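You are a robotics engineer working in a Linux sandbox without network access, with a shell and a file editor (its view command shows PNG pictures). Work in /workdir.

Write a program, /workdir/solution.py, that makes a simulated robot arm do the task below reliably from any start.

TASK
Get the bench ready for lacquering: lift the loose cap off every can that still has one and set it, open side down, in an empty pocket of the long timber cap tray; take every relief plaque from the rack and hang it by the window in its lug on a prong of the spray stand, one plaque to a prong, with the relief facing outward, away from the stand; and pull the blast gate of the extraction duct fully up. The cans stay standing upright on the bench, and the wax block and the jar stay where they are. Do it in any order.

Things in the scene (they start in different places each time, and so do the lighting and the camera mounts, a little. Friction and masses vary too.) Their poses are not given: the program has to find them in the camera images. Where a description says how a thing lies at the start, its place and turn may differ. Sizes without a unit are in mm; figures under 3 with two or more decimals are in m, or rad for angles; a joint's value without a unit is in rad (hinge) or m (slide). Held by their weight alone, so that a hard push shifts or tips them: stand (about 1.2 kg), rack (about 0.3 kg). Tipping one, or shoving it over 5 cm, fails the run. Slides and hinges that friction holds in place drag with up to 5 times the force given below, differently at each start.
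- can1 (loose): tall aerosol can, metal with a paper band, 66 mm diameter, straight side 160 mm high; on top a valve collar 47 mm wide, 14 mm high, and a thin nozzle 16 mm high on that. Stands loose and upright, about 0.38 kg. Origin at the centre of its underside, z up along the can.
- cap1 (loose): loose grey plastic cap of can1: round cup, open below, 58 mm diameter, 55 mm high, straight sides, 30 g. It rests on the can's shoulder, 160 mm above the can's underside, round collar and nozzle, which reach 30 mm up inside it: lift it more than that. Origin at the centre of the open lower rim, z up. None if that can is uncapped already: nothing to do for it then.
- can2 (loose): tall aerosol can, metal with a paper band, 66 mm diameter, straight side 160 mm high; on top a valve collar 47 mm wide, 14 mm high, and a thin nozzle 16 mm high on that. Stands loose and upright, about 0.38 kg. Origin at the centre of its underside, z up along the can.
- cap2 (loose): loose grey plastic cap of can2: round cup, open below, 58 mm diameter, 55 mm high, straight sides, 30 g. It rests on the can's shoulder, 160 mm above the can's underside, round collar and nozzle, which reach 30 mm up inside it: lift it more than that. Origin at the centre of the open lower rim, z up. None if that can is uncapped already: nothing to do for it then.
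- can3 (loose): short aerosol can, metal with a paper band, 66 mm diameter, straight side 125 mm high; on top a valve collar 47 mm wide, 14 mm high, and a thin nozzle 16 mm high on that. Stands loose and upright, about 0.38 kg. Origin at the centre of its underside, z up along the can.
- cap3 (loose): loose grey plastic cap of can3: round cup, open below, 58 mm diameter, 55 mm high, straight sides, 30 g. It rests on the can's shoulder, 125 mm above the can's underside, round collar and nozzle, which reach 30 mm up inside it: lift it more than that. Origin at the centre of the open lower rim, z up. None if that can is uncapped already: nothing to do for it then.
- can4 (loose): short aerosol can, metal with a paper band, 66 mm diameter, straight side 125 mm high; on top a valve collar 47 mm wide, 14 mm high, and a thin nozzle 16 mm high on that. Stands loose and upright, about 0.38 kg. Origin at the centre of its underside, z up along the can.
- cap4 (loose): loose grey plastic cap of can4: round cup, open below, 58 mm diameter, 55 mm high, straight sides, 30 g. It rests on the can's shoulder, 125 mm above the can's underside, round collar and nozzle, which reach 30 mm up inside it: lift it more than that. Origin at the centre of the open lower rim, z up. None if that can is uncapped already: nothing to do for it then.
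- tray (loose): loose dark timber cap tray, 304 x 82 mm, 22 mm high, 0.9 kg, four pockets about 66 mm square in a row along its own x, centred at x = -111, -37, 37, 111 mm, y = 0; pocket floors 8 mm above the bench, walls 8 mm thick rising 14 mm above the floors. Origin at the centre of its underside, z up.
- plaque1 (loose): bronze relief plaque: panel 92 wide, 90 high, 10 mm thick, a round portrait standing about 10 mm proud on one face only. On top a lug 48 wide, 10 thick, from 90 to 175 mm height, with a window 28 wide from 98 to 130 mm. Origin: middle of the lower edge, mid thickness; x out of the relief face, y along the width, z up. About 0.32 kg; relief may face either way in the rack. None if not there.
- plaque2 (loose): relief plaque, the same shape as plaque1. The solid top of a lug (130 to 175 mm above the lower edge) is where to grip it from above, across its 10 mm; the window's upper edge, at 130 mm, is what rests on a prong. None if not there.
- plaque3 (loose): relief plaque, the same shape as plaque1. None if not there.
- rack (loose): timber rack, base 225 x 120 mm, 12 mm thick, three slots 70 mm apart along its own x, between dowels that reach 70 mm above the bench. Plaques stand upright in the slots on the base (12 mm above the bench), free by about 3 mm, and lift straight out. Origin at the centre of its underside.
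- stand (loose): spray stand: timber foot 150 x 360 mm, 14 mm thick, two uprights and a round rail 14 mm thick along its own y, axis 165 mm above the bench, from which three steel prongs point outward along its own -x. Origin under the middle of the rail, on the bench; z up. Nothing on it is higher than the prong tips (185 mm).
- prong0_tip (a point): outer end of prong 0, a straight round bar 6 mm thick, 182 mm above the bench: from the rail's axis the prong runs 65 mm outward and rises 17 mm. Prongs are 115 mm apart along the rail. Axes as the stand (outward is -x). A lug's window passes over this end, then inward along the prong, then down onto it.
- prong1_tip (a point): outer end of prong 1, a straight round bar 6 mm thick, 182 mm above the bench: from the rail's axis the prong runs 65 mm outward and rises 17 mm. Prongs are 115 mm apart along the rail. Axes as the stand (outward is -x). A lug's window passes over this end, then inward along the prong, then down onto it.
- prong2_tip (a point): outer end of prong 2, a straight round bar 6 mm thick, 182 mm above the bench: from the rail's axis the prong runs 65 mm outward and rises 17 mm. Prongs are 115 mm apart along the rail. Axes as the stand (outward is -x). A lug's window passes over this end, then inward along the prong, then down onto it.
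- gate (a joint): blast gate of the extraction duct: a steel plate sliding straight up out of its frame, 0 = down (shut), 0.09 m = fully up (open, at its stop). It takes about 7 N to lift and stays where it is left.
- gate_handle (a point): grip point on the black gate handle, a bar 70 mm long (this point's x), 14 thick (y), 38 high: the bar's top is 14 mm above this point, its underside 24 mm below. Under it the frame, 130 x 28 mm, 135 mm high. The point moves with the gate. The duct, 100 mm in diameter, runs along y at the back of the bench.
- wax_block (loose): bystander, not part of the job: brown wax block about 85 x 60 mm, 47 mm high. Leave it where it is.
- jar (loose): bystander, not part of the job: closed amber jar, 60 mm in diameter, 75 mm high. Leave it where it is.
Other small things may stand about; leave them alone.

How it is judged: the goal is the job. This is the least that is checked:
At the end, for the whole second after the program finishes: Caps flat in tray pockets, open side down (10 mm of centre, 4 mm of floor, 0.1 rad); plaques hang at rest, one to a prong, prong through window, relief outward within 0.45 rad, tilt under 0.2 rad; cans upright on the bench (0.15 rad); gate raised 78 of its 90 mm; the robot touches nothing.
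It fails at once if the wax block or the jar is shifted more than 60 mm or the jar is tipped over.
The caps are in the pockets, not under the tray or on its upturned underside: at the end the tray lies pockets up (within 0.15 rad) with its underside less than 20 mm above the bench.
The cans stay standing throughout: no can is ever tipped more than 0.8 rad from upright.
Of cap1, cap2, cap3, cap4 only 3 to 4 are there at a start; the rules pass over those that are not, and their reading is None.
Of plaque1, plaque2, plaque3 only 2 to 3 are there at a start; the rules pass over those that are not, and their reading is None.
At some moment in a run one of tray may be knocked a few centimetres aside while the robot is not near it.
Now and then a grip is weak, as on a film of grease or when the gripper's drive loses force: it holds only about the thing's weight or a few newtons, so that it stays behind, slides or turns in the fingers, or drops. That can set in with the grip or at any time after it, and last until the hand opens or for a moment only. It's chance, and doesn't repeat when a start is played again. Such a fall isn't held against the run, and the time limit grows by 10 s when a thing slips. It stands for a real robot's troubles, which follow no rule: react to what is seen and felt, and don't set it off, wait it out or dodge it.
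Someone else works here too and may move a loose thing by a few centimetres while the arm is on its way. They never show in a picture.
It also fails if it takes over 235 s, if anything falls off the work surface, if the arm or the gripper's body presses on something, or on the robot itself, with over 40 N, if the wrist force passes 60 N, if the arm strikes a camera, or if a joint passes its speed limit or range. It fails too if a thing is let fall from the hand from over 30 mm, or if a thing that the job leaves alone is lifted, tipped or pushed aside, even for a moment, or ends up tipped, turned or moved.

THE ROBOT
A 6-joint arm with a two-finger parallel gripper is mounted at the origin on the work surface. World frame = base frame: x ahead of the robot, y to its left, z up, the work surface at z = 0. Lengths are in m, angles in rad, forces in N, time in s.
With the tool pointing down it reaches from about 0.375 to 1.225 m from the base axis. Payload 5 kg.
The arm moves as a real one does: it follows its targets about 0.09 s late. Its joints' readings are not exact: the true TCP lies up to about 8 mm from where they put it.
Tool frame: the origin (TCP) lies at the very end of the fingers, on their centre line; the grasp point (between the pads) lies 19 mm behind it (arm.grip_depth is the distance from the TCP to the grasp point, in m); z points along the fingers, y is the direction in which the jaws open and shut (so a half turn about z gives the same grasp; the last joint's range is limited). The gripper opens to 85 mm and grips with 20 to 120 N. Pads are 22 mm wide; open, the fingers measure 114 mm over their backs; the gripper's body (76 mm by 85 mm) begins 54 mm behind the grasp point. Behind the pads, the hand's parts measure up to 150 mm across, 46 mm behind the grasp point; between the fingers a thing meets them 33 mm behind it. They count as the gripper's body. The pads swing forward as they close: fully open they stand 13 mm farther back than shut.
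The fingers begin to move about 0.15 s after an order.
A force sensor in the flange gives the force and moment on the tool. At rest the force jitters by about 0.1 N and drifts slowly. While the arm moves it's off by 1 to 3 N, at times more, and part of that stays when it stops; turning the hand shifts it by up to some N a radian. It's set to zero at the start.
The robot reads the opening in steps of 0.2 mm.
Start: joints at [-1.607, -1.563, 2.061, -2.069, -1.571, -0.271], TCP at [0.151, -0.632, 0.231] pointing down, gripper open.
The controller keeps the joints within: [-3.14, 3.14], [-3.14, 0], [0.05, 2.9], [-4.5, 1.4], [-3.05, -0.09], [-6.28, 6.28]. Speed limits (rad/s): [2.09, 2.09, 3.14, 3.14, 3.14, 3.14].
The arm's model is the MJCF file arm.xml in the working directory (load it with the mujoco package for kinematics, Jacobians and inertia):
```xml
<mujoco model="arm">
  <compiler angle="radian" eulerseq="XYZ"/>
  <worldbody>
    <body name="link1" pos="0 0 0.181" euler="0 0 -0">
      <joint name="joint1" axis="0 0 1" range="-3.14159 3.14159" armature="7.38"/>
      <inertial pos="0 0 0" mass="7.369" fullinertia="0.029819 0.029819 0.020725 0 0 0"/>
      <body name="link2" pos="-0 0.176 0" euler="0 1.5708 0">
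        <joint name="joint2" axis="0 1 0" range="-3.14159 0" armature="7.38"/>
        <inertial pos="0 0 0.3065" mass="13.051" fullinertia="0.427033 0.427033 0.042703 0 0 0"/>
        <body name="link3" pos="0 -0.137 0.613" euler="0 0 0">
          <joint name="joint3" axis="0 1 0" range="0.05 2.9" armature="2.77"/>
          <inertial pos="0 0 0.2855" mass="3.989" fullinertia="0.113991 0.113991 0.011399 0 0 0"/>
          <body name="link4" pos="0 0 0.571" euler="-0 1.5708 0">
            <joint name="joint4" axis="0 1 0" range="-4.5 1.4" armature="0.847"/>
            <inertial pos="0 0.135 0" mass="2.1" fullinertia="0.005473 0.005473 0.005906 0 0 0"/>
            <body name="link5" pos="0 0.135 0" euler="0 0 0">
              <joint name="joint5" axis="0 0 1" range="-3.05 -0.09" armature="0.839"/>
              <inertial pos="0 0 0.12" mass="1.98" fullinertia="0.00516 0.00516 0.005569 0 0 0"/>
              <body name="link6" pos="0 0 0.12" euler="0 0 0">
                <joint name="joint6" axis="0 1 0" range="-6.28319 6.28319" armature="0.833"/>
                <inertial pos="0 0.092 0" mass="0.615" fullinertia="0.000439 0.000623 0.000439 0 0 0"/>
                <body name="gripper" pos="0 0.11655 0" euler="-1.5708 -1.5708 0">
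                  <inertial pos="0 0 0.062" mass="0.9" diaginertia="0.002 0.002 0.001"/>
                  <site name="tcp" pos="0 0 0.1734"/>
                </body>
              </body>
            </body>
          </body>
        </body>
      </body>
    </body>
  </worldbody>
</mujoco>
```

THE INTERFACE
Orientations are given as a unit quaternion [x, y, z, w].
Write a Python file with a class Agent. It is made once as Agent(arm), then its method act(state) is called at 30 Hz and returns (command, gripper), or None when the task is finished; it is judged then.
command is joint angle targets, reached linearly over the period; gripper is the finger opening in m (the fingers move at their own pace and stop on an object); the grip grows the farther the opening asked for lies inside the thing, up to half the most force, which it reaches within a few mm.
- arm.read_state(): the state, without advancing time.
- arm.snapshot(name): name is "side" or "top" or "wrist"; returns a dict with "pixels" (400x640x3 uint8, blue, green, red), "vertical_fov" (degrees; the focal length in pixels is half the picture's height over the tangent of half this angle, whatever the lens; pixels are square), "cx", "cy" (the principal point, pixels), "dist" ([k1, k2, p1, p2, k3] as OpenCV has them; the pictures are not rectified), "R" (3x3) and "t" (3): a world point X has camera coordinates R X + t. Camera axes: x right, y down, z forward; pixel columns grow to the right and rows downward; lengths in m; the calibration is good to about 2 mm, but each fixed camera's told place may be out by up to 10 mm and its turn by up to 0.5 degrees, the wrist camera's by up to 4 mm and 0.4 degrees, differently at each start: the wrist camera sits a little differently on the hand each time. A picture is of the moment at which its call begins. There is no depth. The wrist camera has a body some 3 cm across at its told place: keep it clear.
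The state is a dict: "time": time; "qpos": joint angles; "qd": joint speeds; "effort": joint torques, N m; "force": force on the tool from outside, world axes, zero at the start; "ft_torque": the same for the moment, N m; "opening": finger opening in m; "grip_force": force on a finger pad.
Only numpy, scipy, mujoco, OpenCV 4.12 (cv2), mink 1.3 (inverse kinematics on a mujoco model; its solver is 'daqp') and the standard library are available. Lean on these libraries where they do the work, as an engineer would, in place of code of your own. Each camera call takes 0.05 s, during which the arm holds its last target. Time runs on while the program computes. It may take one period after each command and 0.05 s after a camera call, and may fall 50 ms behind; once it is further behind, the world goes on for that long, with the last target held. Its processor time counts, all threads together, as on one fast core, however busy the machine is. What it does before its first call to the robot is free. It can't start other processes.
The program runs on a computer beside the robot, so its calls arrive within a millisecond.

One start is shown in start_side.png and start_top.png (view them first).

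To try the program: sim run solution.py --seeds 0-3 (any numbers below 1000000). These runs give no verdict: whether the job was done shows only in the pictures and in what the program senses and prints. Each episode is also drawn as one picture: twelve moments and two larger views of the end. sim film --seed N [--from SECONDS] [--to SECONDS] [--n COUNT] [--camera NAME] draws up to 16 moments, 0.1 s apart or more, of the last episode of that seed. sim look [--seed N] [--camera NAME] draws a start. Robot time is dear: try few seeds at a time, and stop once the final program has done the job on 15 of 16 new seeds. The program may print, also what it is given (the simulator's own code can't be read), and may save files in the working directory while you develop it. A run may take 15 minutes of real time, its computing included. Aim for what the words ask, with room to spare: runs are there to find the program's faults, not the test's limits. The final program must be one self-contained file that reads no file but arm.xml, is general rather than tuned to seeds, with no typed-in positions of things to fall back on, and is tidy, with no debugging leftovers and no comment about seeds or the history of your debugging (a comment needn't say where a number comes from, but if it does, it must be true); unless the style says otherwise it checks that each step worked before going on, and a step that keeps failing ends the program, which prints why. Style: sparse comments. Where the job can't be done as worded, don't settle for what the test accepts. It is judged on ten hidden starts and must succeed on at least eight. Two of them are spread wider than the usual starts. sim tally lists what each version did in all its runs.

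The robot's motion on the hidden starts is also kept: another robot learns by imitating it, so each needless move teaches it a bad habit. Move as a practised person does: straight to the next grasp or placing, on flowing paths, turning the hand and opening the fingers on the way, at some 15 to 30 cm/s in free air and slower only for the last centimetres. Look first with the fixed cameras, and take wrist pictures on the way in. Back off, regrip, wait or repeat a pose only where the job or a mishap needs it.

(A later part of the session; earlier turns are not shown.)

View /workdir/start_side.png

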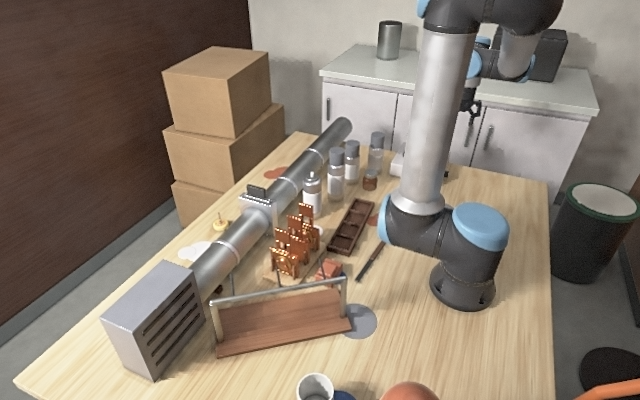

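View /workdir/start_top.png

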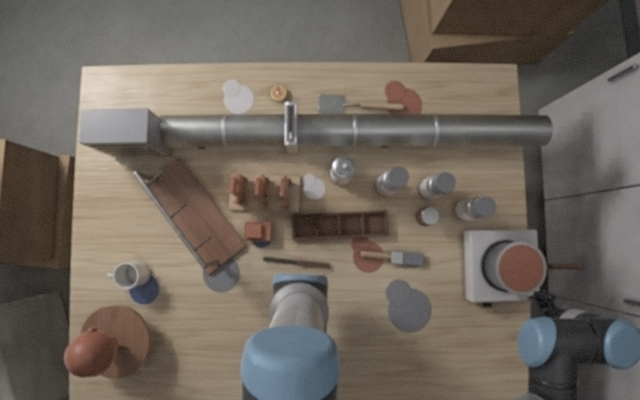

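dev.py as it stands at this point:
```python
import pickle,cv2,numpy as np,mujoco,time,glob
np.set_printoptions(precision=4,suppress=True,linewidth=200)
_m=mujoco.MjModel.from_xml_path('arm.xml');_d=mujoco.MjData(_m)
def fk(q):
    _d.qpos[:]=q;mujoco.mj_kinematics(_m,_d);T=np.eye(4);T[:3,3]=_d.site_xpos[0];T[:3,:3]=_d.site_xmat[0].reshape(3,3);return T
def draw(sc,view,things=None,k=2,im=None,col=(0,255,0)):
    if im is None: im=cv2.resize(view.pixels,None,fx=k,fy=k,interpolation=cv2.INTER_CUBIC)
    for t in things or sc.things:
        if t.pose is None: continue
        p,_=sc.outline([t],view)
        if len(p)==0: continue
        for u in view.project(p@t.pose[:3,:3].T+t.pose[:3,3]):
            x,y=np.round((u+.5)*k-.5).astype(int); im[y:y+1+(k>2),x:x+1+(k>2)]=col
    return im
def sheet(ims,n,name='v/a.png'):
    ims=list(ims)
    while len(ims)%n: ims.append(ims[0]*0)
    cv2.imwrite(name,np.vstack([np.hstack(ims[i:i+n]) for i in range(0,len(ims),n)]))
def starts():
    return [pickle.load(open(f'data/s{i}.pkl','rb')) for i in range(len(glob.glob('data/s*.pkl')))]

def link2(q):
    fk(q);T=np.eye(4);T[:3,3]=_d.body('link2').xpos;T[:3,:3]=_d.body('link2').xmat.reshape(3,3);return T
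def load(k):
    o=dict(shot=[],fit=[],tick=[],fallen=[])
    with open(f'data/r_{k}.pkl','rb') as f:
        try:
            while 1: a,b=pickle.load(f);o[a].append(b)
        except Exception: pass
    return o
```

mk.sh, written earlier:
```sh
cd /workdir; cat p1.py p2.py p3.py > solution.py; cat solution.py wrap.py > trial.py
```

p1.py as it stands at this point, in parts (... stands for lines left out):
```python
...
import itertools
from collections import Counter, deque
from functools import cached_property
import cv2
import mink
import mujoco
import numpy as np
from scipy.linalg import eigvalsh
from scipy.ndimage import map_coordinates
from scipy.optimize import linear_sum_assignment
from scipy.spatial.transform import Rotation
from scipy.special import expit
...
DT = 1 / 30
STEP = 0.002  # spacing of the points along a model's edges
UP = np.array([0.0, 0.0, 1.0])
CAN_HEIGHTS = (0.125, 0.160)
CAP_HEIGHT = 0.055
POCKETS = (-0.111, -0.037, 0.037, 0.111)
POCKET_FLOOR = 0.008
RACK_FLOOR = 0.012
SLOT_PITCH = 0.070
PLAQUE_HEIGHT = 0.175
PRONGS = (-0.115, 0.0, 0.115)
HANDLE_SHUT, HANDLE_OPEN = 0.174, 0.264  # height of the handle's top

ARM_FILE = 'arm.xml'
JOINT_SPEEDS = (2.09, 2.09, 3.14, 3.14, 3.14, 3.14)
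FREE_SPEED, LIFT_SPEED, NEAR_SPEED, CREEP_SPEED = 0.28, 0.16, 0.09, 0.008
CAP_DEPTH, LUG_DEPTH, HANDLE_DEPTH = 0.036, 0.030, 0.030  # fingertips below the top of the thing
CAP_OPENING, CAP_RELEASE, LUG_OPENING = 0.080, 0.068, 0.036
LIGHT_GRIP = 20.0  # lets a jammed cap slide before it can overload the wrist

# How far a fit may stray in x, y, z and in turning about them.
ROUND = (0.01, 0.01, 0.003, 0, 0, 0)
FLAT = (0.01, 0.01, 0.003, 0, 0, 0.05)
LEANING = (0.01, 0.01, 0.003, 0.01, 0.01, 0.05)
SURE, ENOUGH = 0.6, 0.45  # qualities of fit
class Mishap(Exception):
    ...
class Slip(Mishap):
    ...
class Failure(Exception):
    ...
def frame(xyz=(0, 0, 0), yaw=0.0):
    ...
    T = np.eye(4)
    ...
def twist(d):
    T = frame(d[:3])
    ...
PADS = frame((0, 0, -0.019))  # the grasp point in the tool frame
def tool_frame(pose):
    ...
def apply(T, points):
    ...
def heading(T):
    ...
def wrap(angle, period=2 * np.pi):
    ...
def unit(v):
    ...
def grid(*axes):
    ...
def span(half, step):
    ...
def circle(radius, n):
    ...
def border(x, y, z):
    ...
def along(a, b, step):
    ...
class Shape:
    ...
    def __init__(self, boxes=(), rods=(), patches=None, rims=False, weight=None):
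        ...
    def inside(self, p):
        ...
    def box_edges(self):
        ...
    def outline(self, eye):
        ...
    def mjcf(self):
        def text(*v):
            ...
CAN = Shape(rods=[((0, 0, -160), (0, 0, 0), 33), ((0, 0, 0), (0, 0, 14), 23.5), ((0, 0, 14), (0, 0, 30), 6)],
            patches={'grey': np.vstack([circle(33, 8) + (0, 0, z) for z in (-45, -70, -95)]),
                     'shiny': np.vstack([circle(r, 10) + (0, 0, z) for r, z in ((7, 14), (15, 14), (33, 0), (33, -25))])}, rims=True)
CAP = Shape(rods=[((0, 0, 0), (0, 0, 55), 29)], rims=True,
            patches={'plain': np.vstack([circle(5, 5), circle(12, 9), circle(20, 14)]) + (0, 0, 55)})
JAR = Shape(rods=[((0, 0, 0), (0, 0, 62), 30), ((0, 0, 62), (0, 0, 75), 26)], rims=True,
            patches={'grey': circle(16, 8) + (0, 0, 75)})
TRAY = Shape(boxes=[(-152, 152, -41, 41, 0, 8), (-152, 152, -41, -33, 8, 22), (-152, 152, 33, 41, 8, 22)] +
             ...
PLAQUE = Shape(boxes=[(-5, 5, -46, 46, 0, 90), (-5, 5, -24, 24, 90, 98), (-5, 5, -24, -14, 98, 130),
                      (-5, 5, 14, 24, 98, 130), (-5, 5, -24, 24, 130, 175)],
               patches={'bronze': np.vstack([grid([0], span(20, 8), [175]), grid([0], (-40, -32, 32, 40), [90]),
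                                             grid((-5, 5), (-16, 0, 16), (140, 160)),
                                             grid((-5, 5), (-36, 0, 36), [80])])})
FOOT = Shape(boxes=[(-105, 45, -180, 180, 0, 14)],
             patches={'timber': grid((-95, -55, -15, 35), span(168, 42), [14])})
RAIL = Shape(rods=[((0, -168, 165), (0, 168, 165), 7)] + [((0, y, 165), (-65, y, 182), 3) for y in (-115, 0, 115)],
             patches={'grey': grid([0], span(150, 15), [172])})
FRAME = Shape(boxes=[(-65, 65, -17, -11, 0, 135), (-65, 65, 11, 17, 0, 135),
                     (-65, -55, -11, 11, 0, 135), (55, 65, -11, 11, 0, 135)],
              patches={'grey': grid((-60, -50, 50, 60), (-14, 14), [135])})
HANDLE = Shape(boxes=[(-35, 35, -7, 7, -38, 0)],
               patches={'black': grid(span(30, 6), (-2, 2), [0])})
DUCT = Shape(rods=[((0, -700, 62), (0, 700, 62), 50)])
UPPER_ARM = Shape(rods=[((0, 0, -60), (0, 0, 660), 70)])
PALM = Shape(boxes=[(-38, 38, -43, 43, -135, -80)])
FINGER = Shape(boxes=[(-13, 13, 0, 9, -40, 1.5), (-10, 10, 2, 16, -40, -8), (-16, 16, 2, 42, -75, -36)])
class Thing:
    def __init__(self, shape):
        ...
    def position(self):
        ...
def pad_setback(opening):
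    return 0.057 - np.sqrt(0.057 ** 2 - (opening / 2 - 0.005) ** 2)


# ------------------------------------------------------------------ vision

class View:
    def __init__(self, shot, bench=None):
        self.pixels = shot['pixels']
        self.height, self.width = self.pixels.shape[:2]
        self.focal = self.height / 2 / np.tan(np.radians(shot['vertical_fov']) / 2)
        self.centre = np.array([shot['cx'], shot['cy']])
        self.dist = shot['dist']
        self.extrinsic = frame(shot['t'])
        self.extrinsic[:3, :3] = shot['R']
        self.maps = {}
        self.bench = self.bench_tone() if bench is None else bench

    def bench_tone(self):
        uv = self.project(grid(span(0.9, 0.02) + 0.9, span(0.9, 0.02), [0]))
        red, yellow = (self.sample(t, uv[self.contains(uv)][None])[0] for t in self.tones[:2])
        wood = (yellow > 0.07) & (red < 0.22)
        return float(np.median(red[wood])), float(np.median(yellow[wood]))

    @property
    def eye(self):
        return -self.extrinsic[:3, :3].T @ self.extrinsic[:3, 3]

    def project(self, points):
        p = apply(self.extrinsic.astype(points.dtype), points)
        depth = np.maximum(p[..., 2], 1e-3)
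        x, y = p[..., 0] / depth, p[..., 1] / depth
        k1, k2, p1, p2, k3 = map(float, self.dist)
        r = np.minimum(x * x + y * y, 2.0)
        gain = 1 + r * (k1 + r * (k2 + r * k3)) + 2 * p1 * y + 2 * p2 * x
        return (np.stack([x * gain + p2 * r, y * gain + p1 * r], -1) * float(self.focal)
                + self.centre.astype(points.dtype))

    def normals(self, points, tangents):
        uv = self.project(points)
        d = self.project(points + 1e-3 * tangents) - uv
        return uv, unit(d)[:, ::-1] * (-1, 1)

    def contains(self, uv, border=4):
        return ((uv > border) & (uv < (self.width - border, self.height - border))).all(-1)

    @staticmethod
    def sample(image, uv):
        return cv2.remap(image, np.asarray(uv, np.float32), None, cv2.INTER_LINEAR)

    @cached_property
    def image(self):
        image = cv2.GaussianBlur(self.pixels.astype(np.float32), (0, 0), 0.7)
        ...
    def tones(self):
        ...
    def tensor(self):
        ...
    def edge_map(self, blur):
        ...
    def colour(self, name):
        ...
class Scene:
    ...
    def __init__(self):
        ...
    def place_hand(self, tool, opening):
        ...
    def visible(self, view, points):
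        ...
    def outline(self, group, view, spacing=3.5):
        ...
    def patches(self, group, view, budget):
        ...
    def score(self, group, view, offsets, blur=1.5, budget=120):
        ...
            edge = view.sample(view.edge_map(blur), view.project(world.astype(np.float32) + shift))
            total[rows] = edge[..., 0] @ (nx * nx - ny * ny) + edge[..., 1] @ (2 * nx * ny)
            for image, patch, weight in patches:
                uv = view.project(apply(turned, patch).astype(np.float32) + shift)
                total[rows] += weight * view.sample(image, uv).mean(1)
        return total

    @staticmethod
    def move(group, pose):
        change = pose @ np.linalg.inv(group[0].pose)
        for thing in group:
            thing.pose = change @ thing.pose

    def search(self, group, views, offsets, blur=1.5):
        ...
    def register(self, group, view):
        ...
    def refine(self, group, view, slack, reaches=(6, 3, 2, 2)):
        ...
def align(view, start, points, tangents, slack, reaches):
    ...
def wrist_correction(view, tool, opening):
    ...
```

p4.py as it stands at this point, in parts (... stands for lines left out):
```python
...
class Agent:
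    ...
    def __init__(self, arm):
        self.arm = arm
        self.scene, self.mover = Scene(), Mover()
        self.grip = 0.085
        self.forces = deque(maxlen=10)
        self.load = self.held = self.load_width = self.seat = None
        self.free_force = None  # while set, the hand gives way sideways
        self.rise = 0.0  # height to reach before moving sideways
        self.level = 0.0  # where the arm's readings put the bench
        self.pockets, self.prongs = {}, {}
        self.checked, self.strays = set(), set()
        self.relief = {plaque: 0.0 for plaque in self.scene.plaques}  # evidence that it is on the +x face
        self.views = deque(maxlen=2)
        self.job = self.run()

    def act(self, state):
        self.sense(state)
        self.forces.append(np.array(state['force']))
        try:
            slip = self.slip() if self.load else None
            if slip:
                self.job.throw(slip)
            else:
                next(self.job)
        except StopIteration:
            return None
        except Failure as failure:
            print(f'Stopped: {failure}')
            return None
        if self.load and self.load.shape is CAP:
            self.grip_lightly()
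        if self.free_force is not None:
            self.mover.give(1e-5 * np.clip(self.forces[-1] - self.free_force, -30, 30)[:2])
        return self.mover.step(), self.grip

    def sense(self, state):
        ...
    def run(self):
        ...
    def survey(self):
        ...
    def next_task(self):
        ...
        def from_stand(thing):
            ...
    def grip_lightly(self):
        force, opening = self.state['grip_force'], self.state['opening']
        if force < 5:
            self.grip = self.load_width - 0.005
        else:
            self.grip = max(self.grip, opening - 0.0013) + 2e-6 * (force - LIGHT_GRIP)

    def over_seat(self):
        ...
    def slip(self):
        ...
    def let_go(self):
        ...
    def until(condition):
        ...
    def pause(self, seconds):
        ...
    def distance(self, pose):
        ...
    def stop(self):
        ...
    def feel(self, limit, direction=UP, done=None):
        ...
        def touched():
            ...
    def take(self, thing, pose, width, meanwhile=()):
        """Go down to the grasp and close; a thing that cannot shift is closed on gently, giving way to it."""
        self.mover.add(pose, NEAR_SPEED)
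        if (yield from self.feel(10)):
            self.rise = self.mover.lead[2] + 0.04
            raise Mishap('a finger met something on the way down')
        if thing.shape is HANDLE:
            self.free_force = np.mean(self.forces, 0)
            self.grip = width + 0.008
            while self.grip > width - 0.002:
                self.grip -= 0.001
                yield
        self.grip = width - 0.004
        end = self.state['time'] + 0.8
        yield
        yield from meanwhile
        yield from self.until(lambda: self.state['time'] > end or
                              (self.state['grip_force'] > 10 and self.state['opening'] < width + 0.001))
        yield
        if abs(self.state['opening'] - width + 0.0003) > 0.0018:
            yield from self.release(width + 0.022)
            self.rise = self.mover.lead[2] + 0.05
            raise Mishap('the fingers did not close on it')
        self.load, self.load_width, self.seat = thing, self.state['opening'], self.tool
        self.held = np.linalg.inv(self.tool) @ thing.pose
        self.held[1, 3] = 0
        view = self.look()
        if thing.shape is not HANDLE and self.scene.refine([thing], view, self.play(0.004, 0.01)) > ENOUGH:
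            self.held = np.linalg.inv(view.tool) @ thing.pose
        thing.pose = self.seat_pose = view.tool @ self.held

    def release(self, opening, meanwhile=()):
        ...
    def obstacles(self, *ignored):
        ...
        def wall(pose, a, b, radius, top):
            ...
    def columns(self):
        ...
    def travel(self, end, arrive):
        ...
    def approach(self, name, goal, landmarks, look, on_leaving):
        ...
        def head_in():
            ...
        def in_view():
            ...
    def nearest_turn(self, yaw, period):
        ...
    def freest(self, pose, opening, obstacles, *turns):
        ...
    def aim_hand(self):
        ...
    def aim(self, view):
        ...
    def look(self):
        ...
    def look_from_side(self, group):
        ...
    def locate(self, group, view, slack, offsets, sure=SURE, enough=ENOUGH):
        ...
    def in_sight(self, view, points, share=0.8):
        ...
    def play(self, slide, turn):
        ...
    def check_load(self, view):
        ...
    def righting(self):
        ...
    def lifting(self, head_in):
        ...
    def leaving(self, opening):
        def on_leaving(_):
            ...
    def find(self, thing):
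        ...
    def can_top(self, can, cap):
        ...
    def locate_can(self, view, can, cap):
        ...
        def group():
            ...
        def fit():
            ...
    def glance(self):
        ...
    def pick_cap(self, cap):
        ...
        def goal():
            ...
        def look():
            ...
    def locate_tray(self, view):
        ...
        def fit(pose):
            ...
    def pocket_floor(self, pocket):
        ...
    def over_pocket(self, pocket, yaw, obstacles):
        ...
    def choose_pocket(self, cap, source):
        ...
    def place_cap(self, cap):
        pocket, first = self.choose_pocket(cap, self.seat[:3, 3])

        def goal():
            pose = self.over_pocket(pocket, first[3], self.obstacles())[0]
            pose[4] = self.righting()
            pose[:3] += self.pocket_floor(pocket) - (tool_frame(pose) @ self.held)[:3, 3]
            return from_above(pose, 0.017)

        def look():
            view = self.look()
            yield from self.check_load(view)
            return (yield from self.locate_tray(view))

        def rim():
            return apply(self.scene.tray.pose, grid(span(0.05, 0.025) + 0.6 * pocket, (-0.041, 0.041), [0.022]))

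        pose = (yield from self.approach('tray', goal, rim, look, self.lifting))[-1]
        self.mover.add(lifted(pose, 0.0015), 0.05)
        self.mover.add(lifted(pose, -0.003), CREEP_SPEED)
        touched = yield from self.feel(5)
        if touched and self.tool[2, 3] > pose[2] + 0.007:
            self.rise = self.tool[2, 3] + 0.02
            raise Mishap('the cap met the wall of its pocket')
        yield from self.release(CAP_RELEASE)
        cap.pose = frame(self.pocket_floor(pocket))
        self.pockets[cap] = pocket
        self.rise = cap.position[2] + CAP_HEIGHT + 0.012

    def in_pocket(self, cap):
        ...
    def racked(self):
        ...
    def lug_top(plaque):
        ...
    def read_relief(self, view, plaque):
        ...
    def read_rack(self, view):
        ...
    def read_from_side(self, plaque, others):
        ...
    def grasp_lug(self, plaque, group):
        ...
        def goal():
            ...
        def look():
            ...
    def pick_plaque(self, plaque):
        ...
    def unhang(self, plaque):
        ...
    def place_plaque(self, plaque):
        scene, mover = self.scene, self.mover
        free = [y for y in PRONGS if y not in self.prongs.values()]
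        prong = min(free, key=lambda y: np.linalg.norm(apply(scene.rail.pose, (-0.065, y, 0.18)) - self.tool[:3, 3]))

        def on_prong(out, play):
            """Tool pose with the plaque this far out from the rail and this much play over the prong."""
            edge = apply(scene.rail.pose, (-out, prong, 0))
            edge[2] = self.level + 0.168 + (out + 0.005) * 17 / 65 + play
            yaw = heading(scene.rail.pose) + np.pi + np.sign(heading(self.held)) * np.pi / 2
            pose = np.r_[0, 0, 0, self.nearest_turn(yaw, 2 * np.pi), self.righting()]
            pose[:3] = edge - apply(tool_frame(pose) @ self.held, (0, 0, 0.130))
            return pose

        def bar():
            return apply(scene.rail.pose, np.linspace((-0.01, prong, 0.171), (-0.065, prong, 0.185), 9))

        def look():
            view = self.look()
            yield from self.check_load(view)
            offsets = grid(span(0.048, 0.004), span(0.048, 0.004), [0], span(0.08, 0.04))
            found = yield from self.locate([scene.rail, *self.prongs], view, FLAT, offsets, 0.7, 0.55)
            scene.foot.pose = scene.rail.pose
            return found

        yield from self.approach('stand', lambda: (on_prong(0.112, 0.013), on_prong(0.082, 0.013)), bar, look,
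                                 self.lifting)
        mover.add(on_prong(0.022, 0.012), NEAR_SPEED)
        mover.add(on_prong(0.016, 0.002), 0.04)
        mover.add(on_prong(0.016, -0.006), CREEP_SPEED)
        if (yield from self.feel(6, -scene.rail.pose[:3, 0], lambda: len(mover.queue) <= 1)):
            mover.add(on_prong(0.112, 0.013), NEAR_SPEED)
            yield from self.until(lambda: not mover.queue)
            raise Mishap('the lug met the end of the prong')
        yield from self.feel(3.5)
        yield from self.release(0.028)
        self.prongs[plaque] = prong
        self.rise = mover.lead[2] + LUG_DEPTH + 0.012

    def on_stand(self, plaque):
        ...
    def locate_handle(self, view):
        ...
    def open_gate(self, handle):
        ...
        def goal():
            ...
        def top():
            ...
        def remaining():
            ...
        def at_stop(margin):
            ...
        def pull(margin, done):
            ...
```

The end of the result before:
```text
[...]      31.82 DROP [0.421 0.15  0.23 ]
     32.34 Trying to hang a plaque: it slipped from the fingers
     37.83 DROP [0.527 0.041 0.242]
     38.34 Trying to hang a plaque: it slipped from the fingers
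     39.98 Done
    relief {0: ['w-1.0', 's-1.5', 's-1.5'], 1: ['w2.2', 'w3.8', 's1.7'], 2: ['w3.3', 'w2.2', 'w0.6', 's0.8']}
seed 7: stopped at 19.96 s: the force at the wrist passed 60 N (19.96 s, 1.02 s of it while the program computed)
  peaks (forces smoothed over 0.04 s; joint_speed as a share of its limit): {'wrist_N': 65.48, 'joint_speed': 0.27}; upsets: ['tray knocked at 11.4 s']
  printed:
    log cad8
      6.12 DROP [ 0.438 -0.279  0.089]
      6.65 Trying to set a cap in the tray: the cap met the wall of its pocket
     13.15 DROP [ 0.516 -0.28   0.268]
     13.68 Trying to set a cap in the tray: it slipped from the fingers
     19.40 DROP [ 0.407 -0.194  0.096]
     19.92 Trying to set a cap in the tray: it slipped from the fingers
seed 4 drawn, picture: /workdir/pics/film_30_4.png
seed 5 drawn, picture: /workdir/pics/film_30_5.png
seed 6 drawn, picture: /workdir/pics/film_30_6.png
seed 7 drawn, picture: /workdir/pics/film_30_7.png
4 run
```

```bash
cd /workdir && for k in d33b f730 2cd0 cad8; do cp data/r_$k.pkl data/r_d$k.pkl; done; python show.py 2cd0 t 25.85 27; python show.py d33b t 12.7 14; python show.py cad8 t 19.4 21; cat > t21.py <<'E'
from dev import *
import sys
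ims=[]
for k in sys.argv[1:]:
    o=load(k)
    for f in o['fallen']: ims.append(o['shot'][f['shot']]['shot']['pixels'])
sheet(ims,3)
E
python t21.py d2cd0 dd33b df730 dcad8
```

View /workdir/v/a.png

```text
25.88 [ 396.4 -126.    86.8] -1.34 tz78.1 F [ 0.2 -0.1 -0.3] o57.3/57.3 g20.1 cpu40 1 look>locate_tray>fit
25.92 [ 396.3 -126.1   84.7] -1.34 tz75.0 F [0.4 0.3 1.2] o57.3/57.3 g20.1 cpu11 1 look>locate_tray>fit
25.95 [ 396.4 -126.3   82.2] -1.34 tz72.0 F [ 0.6 -0.5  1.1] o57.3/57.3 g20.1 cpu3 3 place_cap>feel>until
25.98 [ 396.4 -126.4   79.5] -1.34 tz69.0 F [0.1 0.6 1.2] o57.3/57.3 g20.1 cpu0 3 place_cap>feel>until
26.02 [ 396.4 -126.5   76.5] -1.34 tz66.0 F [0.  0.3 1.1] o57.3/57.3 g20.1 cpu1 3 place_cap>feel>until
26.05 [ 396.3 -126.5   73.5] -1.34 tz63.0 F [1.  0.5 0.3] o57.3/57.3 g20.1 cpu0 3 place_cap>feel>until
26.08 [ 396.3 -126.5   70.5] -1.34 tz60.0 F [0.5 0.1 0.7] o58.7/51.6 g0.0 cpu1 2 place_cap>feel>until
26.12 [ 396.3 -126.5   67.6] -1.34 tz57.1 F [0.1 0.5 1.9] o60.3/51.6 g0.0 cpu1 2 place_cap>feel>until
26.15 [ 396.2 -126.5   64.6] -1.34 tz54.4 F [1.1 1.3 1.1] o60.6/51.6 g0.0 cpu0 2 place_cap>feel>until
26.18 [ 396.1 -126.5   61.6] -1.34 tz51.9 F [ 1.  -0.3  1.8] o60.6/51.6 g1.6 cpu2 2 place_cap>feel>until
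26.22 [ 397.  -127.2   59.6] -1.34 tz63.4 F [ 4.8  8.9 68.8] o60.6/59.3 g34.8 cpu0 0 run>place_cap>feel
12.70 [ 425.6 -296.6   87.6] -1.86 tz78.8 F [ 1.3  0.3 -1. ] o57.3/57.2 g21.6 cpu37 1 look>locate_tray>fit
12.73 [ 425.4 -296.7   85.4] -1.86 tz75.8 F [1.5 0.4 0.2] o57.3/57.2 g21.4 cpu10 1 look>locate_tray>fit
12.77 [ 425.4 -297.    83. ] -1.86 tz72.8 F [1.7 0.  1.3] o57.3/57.2 g21.2 cpu1 3 place_cap>feel>until
12.80 [ 425.3 -297.1   80.3] -1.86 tz69.8 F [ 2.1 -0.5  1.1] o57.3/57.2 g21.2 cpu0 3 place_cap>feel>until
12.83 [ 425.3 -297.1   77.3] -1.86 tz66.8 F [ 2.3 -0.1 -0. ] o57.3/57.2 g21.0 cpu0 3 place_cap>feel>until
12.87 [ 425.3 -297.1   74.3] -1.86 tz63.8 F [2.4 0.2 0. ] o57.3/57.3 g20.9 cpu1 3 place_cap>feel>until
12.90 [ 425.2 -297.1   71.3] -1.86 tz60.8 F [ 1.4  0.1 -0.8] o58.7/51.4 g0.0 cpu1 2 place_cap>feel>until
12.93 [ 425.2 -297.1   68.3] -1.86 tz57.9 F [ 2.3 -0.8 -0.1] o60.1/51.4 g0.0 cpu0 2 place_cap>feel>until
12.97 [ 425.2 -297.2   65.3] -1.86 tz55.2 F [ 1.4 -0.9 -0.1] o60.3/51.4 g0.0 cpu0 2 place_cap>feel>until
13.00 [ 425.1 -297.3   62.4] -1.86 tz52.7 F [ 0.8 -0.4 -0.3] o60.3/51.4 g0.0 cpu0 2 place_cap>feel>until
13.03 [ 425.  -297.3   59.5] -1.86 tz50.4 F [ 0.7 -0.6 -0.1] o60.3/51.4 g0.0 cpu0 2 place_cap>feel>until
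13.07 [ 424.9 -297.4   56.7] -1.86 tz48.4 F [ 1.8 -0.5  0.1] o60.3/51.4 g0.0 cpu0 2 place_cap>feel>until
13.10 [ 424.9 -297.5   54.2] -1.86 tz46.6 F [ 1.2  0.8 -0.8] o60.3/51.4 g0.0 cpu0 2 place_cap>feel>until
13.13 [ 424.8 -297.5   51.8] -1.86 tz44.9 F [ 1.3  0.1 -0.9] o60.3/51.4 g0.0 cpu0 2 place_cap>feel>until
13.17 [ 424.8 -297.6   49.7] -1.86 tz43.3 F [ 1.2  0.4 -0.8] o60.3/51.4 g0.0 cpu1 2 place_cap>feel>until
13.20 [ 424.7 -297.6   47.7] -1.86 tz41.6 F [ 2.1  0.6 -1.4] o58.9/51.4 g0.0 cpu0 2 place_cap>feel>until
13.23 [ 424.9 -298.    46.3] -1.86 tz48.6 F [-9.1 12.3 75.8] o56.4/55.1 g47.8 cpu0 0 run>place_cap>feel
19.40 [ 407.3 -193.8   96. ] -1.34 tz95.0 F [-0.3 -1.4 -0.4] o58.2/58.1 g23.1 cpu0 1 approach>pause>until
19.43 [ 402.1 -192.2   96.6] -1.34 tz92.2 F [-0.5 -1.   0.1] o58.2/58.1 g22.9 cpu1 1 approach>pause>until
19.47 [ 397.6 -190.8   96.3] -1.34 tz89.0 F [-1.3 -0.3  1.2] o58.2/58.2 g22.7 cpu0 1 approach>pause>until
19.50 [ 393.7 -189.6   95.1] -1.34 tz85.5 F [-2.2  0.2 -0.5] o58.2/58.2 g22.5 cpu0 1 approach>pause>until
19.53 [ 390.7 -188.6   93. ] -1.34 tz82.2 F [-1.4  1.  -0.2] o58.2/58.2 g22.4 cpu32 1 approach>look>check_load
19.62 [ 386.5 -187.1   87.2] -1.34 tz79.0 F [-1.   0.5 -0. ] o61.0/52.1 g0.0 cpu78 1 look>locate_tray>fit
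19.65 [ 386.  -187.    85.4] -1.34 tz75.9 F [-0.8  0.5  1.1] o61.0/52.1 g0.0 cpu24 1 look>locate_tray>fit
19.68 [ 385.7 -187.    83.1] -1.34 tz72.9 F [-0.1  0.4  0.8] o61.0/52.1 g0.0 cpu0 3 place_cap>feel>until
19.72 [ 385.5 -187.    80.4] -1.34 tz69.9 F [ 0.5 -0.6  0.6] o61.0/52.1 g0.0 cpu0 3 place_cap>feel>until
19.75 [ 385.4 -186.9   77.5] -1.34 tz66.9 F [ 0.6 -0.3  1.4] o61.0/52.1 g0.0 cpu1 3 place_cap>feel>until
19.78 [ 385.4 -186.9   74.5] -1.34 tz63.9 F [-0.1 -0.8 -0.1] o61.0/52.1 g0.0 cpu0 3 place_cap>feel>until
19.82 [ 385.3 -186.9   71.5] -1.34 tz61.0 F [-0.1  0.3  0.5] o61.0/52.1 g0.0 cpu0 2 place_cap>feel>until
19.85 [ 385.2 -186.9   68.5] -1.34 tz58.1 F [0.9 0.7 0.3] o61.0/52.1 g0.0 cpu0 2 place_cap>feel>until
19.88 [ 385.1 -186.8   65.5] -1.34 tz55.4 F [0.6 1.2 0.2] o59.6/52.1 g0.0 cpu0 2 place_cap>feel>until
19.92 [ 385.  -186.9   62.6] -1.34 tz52.9 F [-7.3  1.6 23.8] o55.5/79.1 g15.3 cpu1 0 let_go>release>until
19.95 [ 385.7 -188.4   60.9] -1.34 tz50.9 F [-24.4   2.1 102. ] o53.6/79.1 g59.7 cpu1 0 let_go>release>until
```

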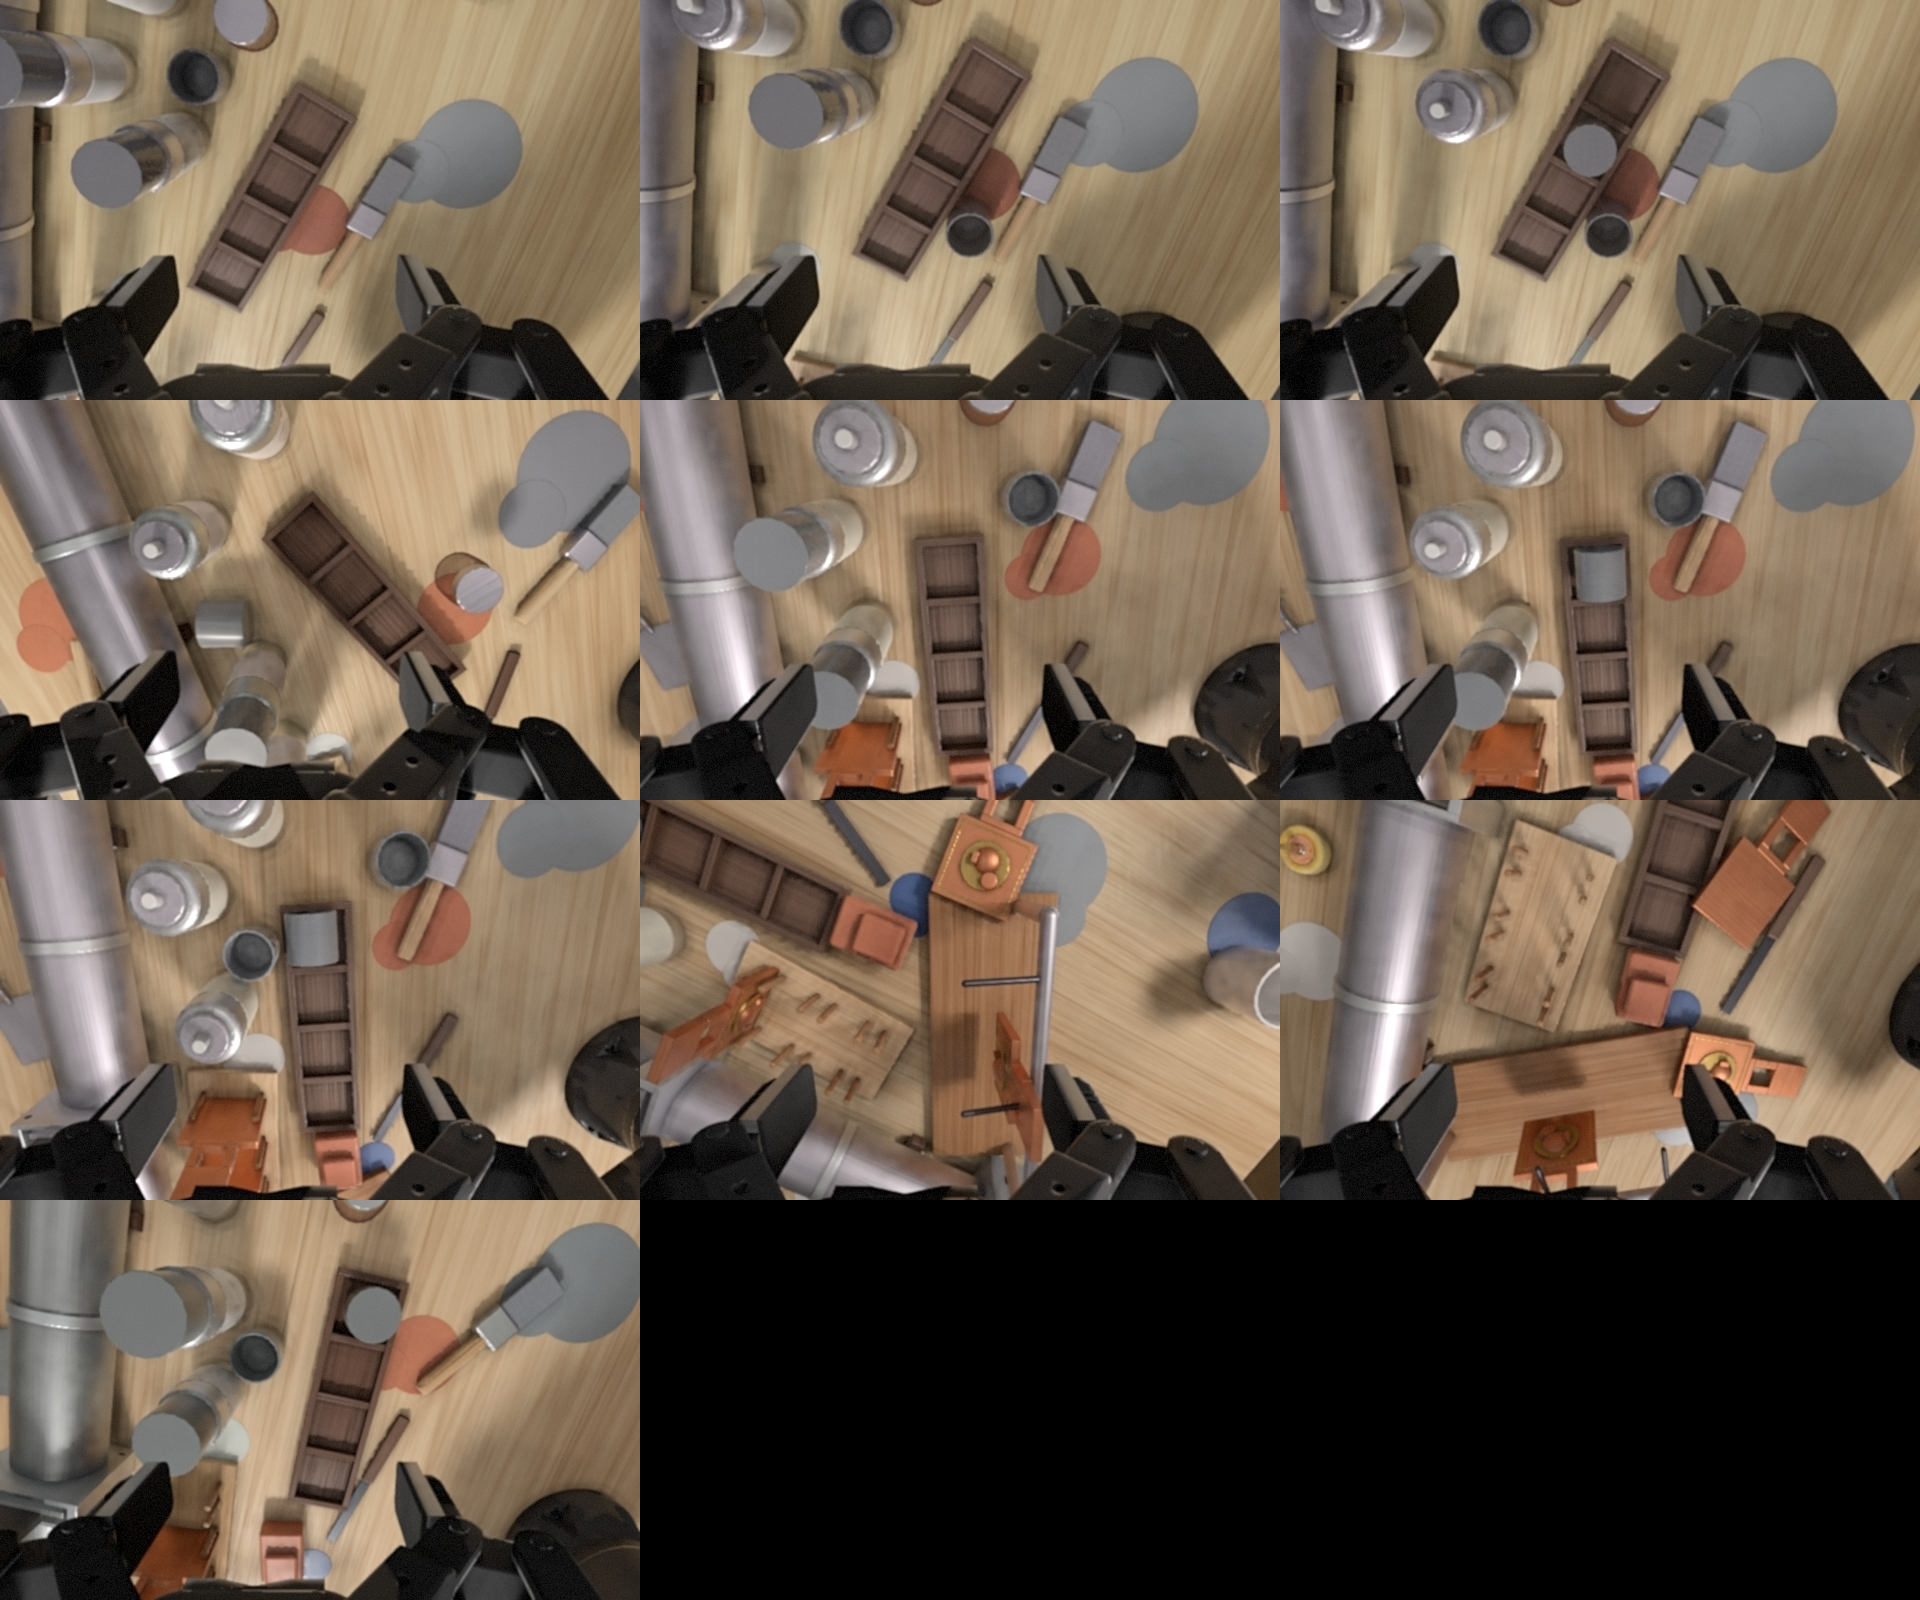

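```bash
cd /workdir && python - <<'E'
s=open('p4.py').read()
def rep(a,b):
    global s
    assert s.count(a)==1,(s.count(a),a)
    s=s.replace(a,b)
a=s.index("    def slip(");b=s.index("    @staticmethod\n    def until")
s=s[:a]+'''    def weak(self):
        return self.state['grip_force'] < 0.4 * self.firmness

    def empty(self):
        return self.state['opening'] < self.load_width - 0.0015 or self.state['grip_force'] < 0.02

    def slip(self):
        if self.empty():
            return Slip('it slipped from the fingers')
        if self.weak() and self.over_seat():
            return Slip('the grip went weak')

    def let_go(self):
        """After a slip: leave the thing where it came from if the hand is still there, else it has to be found."""
        thing, mover = self.load, self.mover
        self.aim_hand()
        self.load = None
        if self.over_seat():
            mover.halt(mover.target)
            if not self.empty():
                mover.add(lifted(mover.lead, min(0, self.seat[2, 3] + 0.02 - mover.lead[2])), LIFT_SPEED)
                yield from self.until(lambda: self.tool[2, 3] < self.seat[2, 3] + 0.024)
            if thing.shape is not HANDLE:
                thing.pose = self.seat_pose
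            self.rise = 0.0
        else:
            mover.halt(lifted(mover.target, max(0, self.tool[2, 3] - mover.target[2])))
            self.strays.add(thing)
            self.rise = mover.lead[2] + 0.04
        yield from self.release(self.load_width + 0.022)

'''+s[b:]
rep("""        if self.load and self.load.shape is CAP:
            self.grip_lightly()""","""        if self.load and self.firmness < FIRM_GRIP:
            self.grip_lightly()""")
rep("2e-6 * (force - LIGHT_GRIP)","2e-6 * (force - self.firmness)")
rep("if force < 5:","if force < 0.25 * self.firmness:")
rep("self.load_width = self.seat = None","self.load_width = self.firmness = self.seat = self.seat_pose = None")
rep("""        self.held = np.linalg.inv(self.tool) @ thing.pose
        self.held[1, 3] = 0""","""        self.firmness = LIGHT_GRIP if thing.shape is CAP else FIRM_GRIP
        self.held = np.linalg.inv(self.tool) @ thing.pose
        self.held[1, 3] = 0""")
rep("""        touched = yield from self.feel(5)
""","""        weak = self.weak()
        touched = yield from self.feel(5, done=lambda: self.mover.resting or self.weak() != weak)
        if self.weak() != weak and self.tool[2, 3] > pose[2] + 0.01:
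            self.stop()
            yield
            raise Mishap('the grip changed')
""")
rep("""            self.rise = self.tool[2, 3] + 0.02
""","""            self.rise = self.tool[2, 3] + 0.02
            yield from self.pause(0.1)
""")
rep("mover.add(on_prong(0.016, 0.002), 0.04)","mover.add(on_prong(0.016, 0.0025), 0.035)")
rep("self.feel(6, -scene.rail.pose[:3, 0], lambda","self.feel(7, 0.5 * UP - scene.rail.pose[:3, 0], lambda")
open('p4.py','w').write(s)
s=open('p1.py').read()
rep("LIGHT_GRIP = 20.0  # lets a jammed cap slide before it can overload the wrist","LIGHT_GRIP, FIRM_GRIP = 20.0, 55.0  # a light grip lets a jammed cap slide")
open('p1.py','w').write(s)
E
sh mk.sh; sim run trial.py --seeds 8-15
```

```text
seed 8: ran (49.32 s, 2.92 s of it while the program computed)
  peaks (forces smoothed over 0.04 s; joint_speed as a share of its limit): {'wrist_N': 13.51, 'joint_speed': 0.27}; upsets: ['tray was moved 16 mm at 7.6 s', 'tray knocked at 22.9 s']
  printed:
    log 4edd
     13.78 Trying to set a cap in the tray: the grip went weak
     21.35 Trying to take a cap: the can is not where it was seen
     28.02 Trying to take a cap: the can is not where it was seen
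     34.68 Trying to take a cap: the can is not where it was seen
     41.35 Trying to take a cap: the can is not where it was seen
     48.02 Trying to take a cap: the can is not where it was seen
     48.02 Stopped: could not take a cap: the can is not where it was seen
    relief {}
seed 9: ran (40.1 s, 2.33 s of it while the program computed)
  peaks (forces smoothed over 0.04 s; joint_speed as a share of its limit): {'wrist_N': 27.36, 'joint_speed': 0.7}; upsets: ['tray was moved 22 mm at 7.6 s', 'tray knocked at 38.5 s']
  printed:
    log 6b27
     31.50 Trying to hang a plaque: the lug met the end of the prong
     33.07 Trying to hang a plaque: the lug met the end of the prong
     34.50 Trying to hang a plaque: the lug met the end of the prong
     35.93 Trying to hang a plaque: the lug met the end of the prong
     37.37 Trying to hang a plaque: the lug met the end of the prong
     38.80 Trying to hang a plaque: the lug met the end of the prong
     38.80 Stopped: could not hang a plaque: the lug met the end of the prong
    relief {0: ['s0.7'], 1: ['w-1.2']}
seed 10: ran (75.49 s, 3.12 s of it while the program computed)
  peaks (forces smoothed over 0.04 s; joint_speed as a share of its limit): {'wrist_N': 25.59, 'joint_speed': 0.56}; upsets: ['tray knocked at 46.2 s']
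  printed:
    log 1659
     45.73 Trying to hang a plaque: the grip went weak
     53.16 Trying to take a plaque: the plaque is not where it was seen
     64.04 Trying to hang a plaque: the lug met the end of the prong
     74.19 gate True -0.005370708919197054 -0.005370708919197054 14.400825325999733
     74.19 Done
    relief {0: ['s-1.5', 's-1.5'], 1: ['w1.9', 'w3.8', 's-0.5', 's-1.5'], 2: ['w3.8', 'w1.7', 'w0.6', 's-0.6', 's-0.2', 's-1.5']}
seed 11: stopped at 50.19 s: the arm or the gripper's body pressed on something with over 40 N (gripper body on cap2_c0) (50.19 s, 2.88 s of it while the program computed)
  peaks (forces smoothed over 0.04 s; joint_speed as a share of its limit): {'wrist_N': 54.66, 'joint_speed': 0.59}; upsets: ['tray knocked at 25.3 s']
  printed:
    log c85d
     35.03 Trying to set a cap in the tray: the tray is not where it was seen
     40.32 Trying to set a cap in the tray: the cap met the wall of its pocket
     42.23 Trying to set a cap in the tray: the cap met the wall of its pocket
     43.98 Trying to set a cap in the tray: the cap met the wall of its pocket
seed 12: ran (66.83 s, 1.53 s of it while the program computed)
  peaks (forces smoothed over 0.04 s; joint_speed as a share of its limit): {'wrist_N': 18.56, 'joint_speed': 0.59}; upsets: ['tray knocked at 10.4 s']
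  printed:
    log a584
     32.12 Trying to take a cap: the can is not where it was seen
     38.79 Trying to take a cap: the can is not where it was seen
     45.46 Trying to take a cap: the can is not where it was seen
     52.12 Trying to take a cap: the can is not where it was seen
     58.87 Trying to take a cap: the can is not where it was seen
     65.53 Trying to take a cap: the can is not where it was seen
     65.53 Stopped: could not take a cap: the can is not where it was seen
    relief {}
seed 13: ran (62.73 s, 2.12 s of it while the program computed)
  peaks (forces smoothed over 0.04 s; joint_speed as a share of its limit): {'wrist_N': 22.32, 'joint_speed': 0.72}; upsets: ['tray was moved 32 mm at 6.9 s', 'tray knocked at 47.6 s']
  printed:
    log b11b
     19.60 Trying to set a cap in the tray: the grip went weak
     61.43 gate True -0.005019951155985303 -0.0005955100919036171 14.875201614219751
     61.43 Done
    relief {0: ['w-2.3', 's-1.4', 's-1.5'], 1: ['w3.0', 'w3.6', 's2.4', 's-1.5'], 2: ['w3.0', 'w3.8', 's1.9', 's-1.5']}
seed 14: stopped at 28.77 s: the force at the wrist passed 60 N (28.77 s, 1.68 s of it while the program computed)
  peaks (forces smoothed over 0.04 s; joint_speed as a share of its limit): {'wrist_N': 60.52, 'joint_speed': 0.25}; upsets: ['tray knocked at 18.0 s']
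  printed:
    log 2480
     27.99 Trying to set a cap in the tray: the tray is not where it was seen
seed 15: ran (48.91 s, 2.61 s of it while the program computed)
  peaks (forces smoothed over 0.04 s; joint_speed as a share of its limit): {'wrist_N': 23.19, 'joint_speed': 0.61}; upsets: ['tray knocked at 26.5 s']
  printed:
    log 0811
     47.61 gate True -0.007970460390476941 -0.007970460390476941 14.124716860238395
     47.61 Done
    relief {0: ['w0.8', 's2.0', 's-1.5'], 1: ['w2.1', 'w2.7', 's1.9', 's-1.5']}
seed 8 drawn, picture: /workdir/pics/film_38_8.png
seed 9 drawn, picture: /workdir/pics/film_38_9.png
seed 10 drawn, picture: /workdir/pics/film_38_10.png
seed 11 drawn, picture: /workdir/pics/film_38_11.png
seed 12 drawn, picture: /workdir/pics/film_38_12.png
seed 13 drawn, picture: /workdir/pics/film_38_13.png
seed 14 drawn, picture: /workdir/pics/film_38_14.png
seed 15 drawn, picture: /workdir/pics/film_38_15.png
8 run
```

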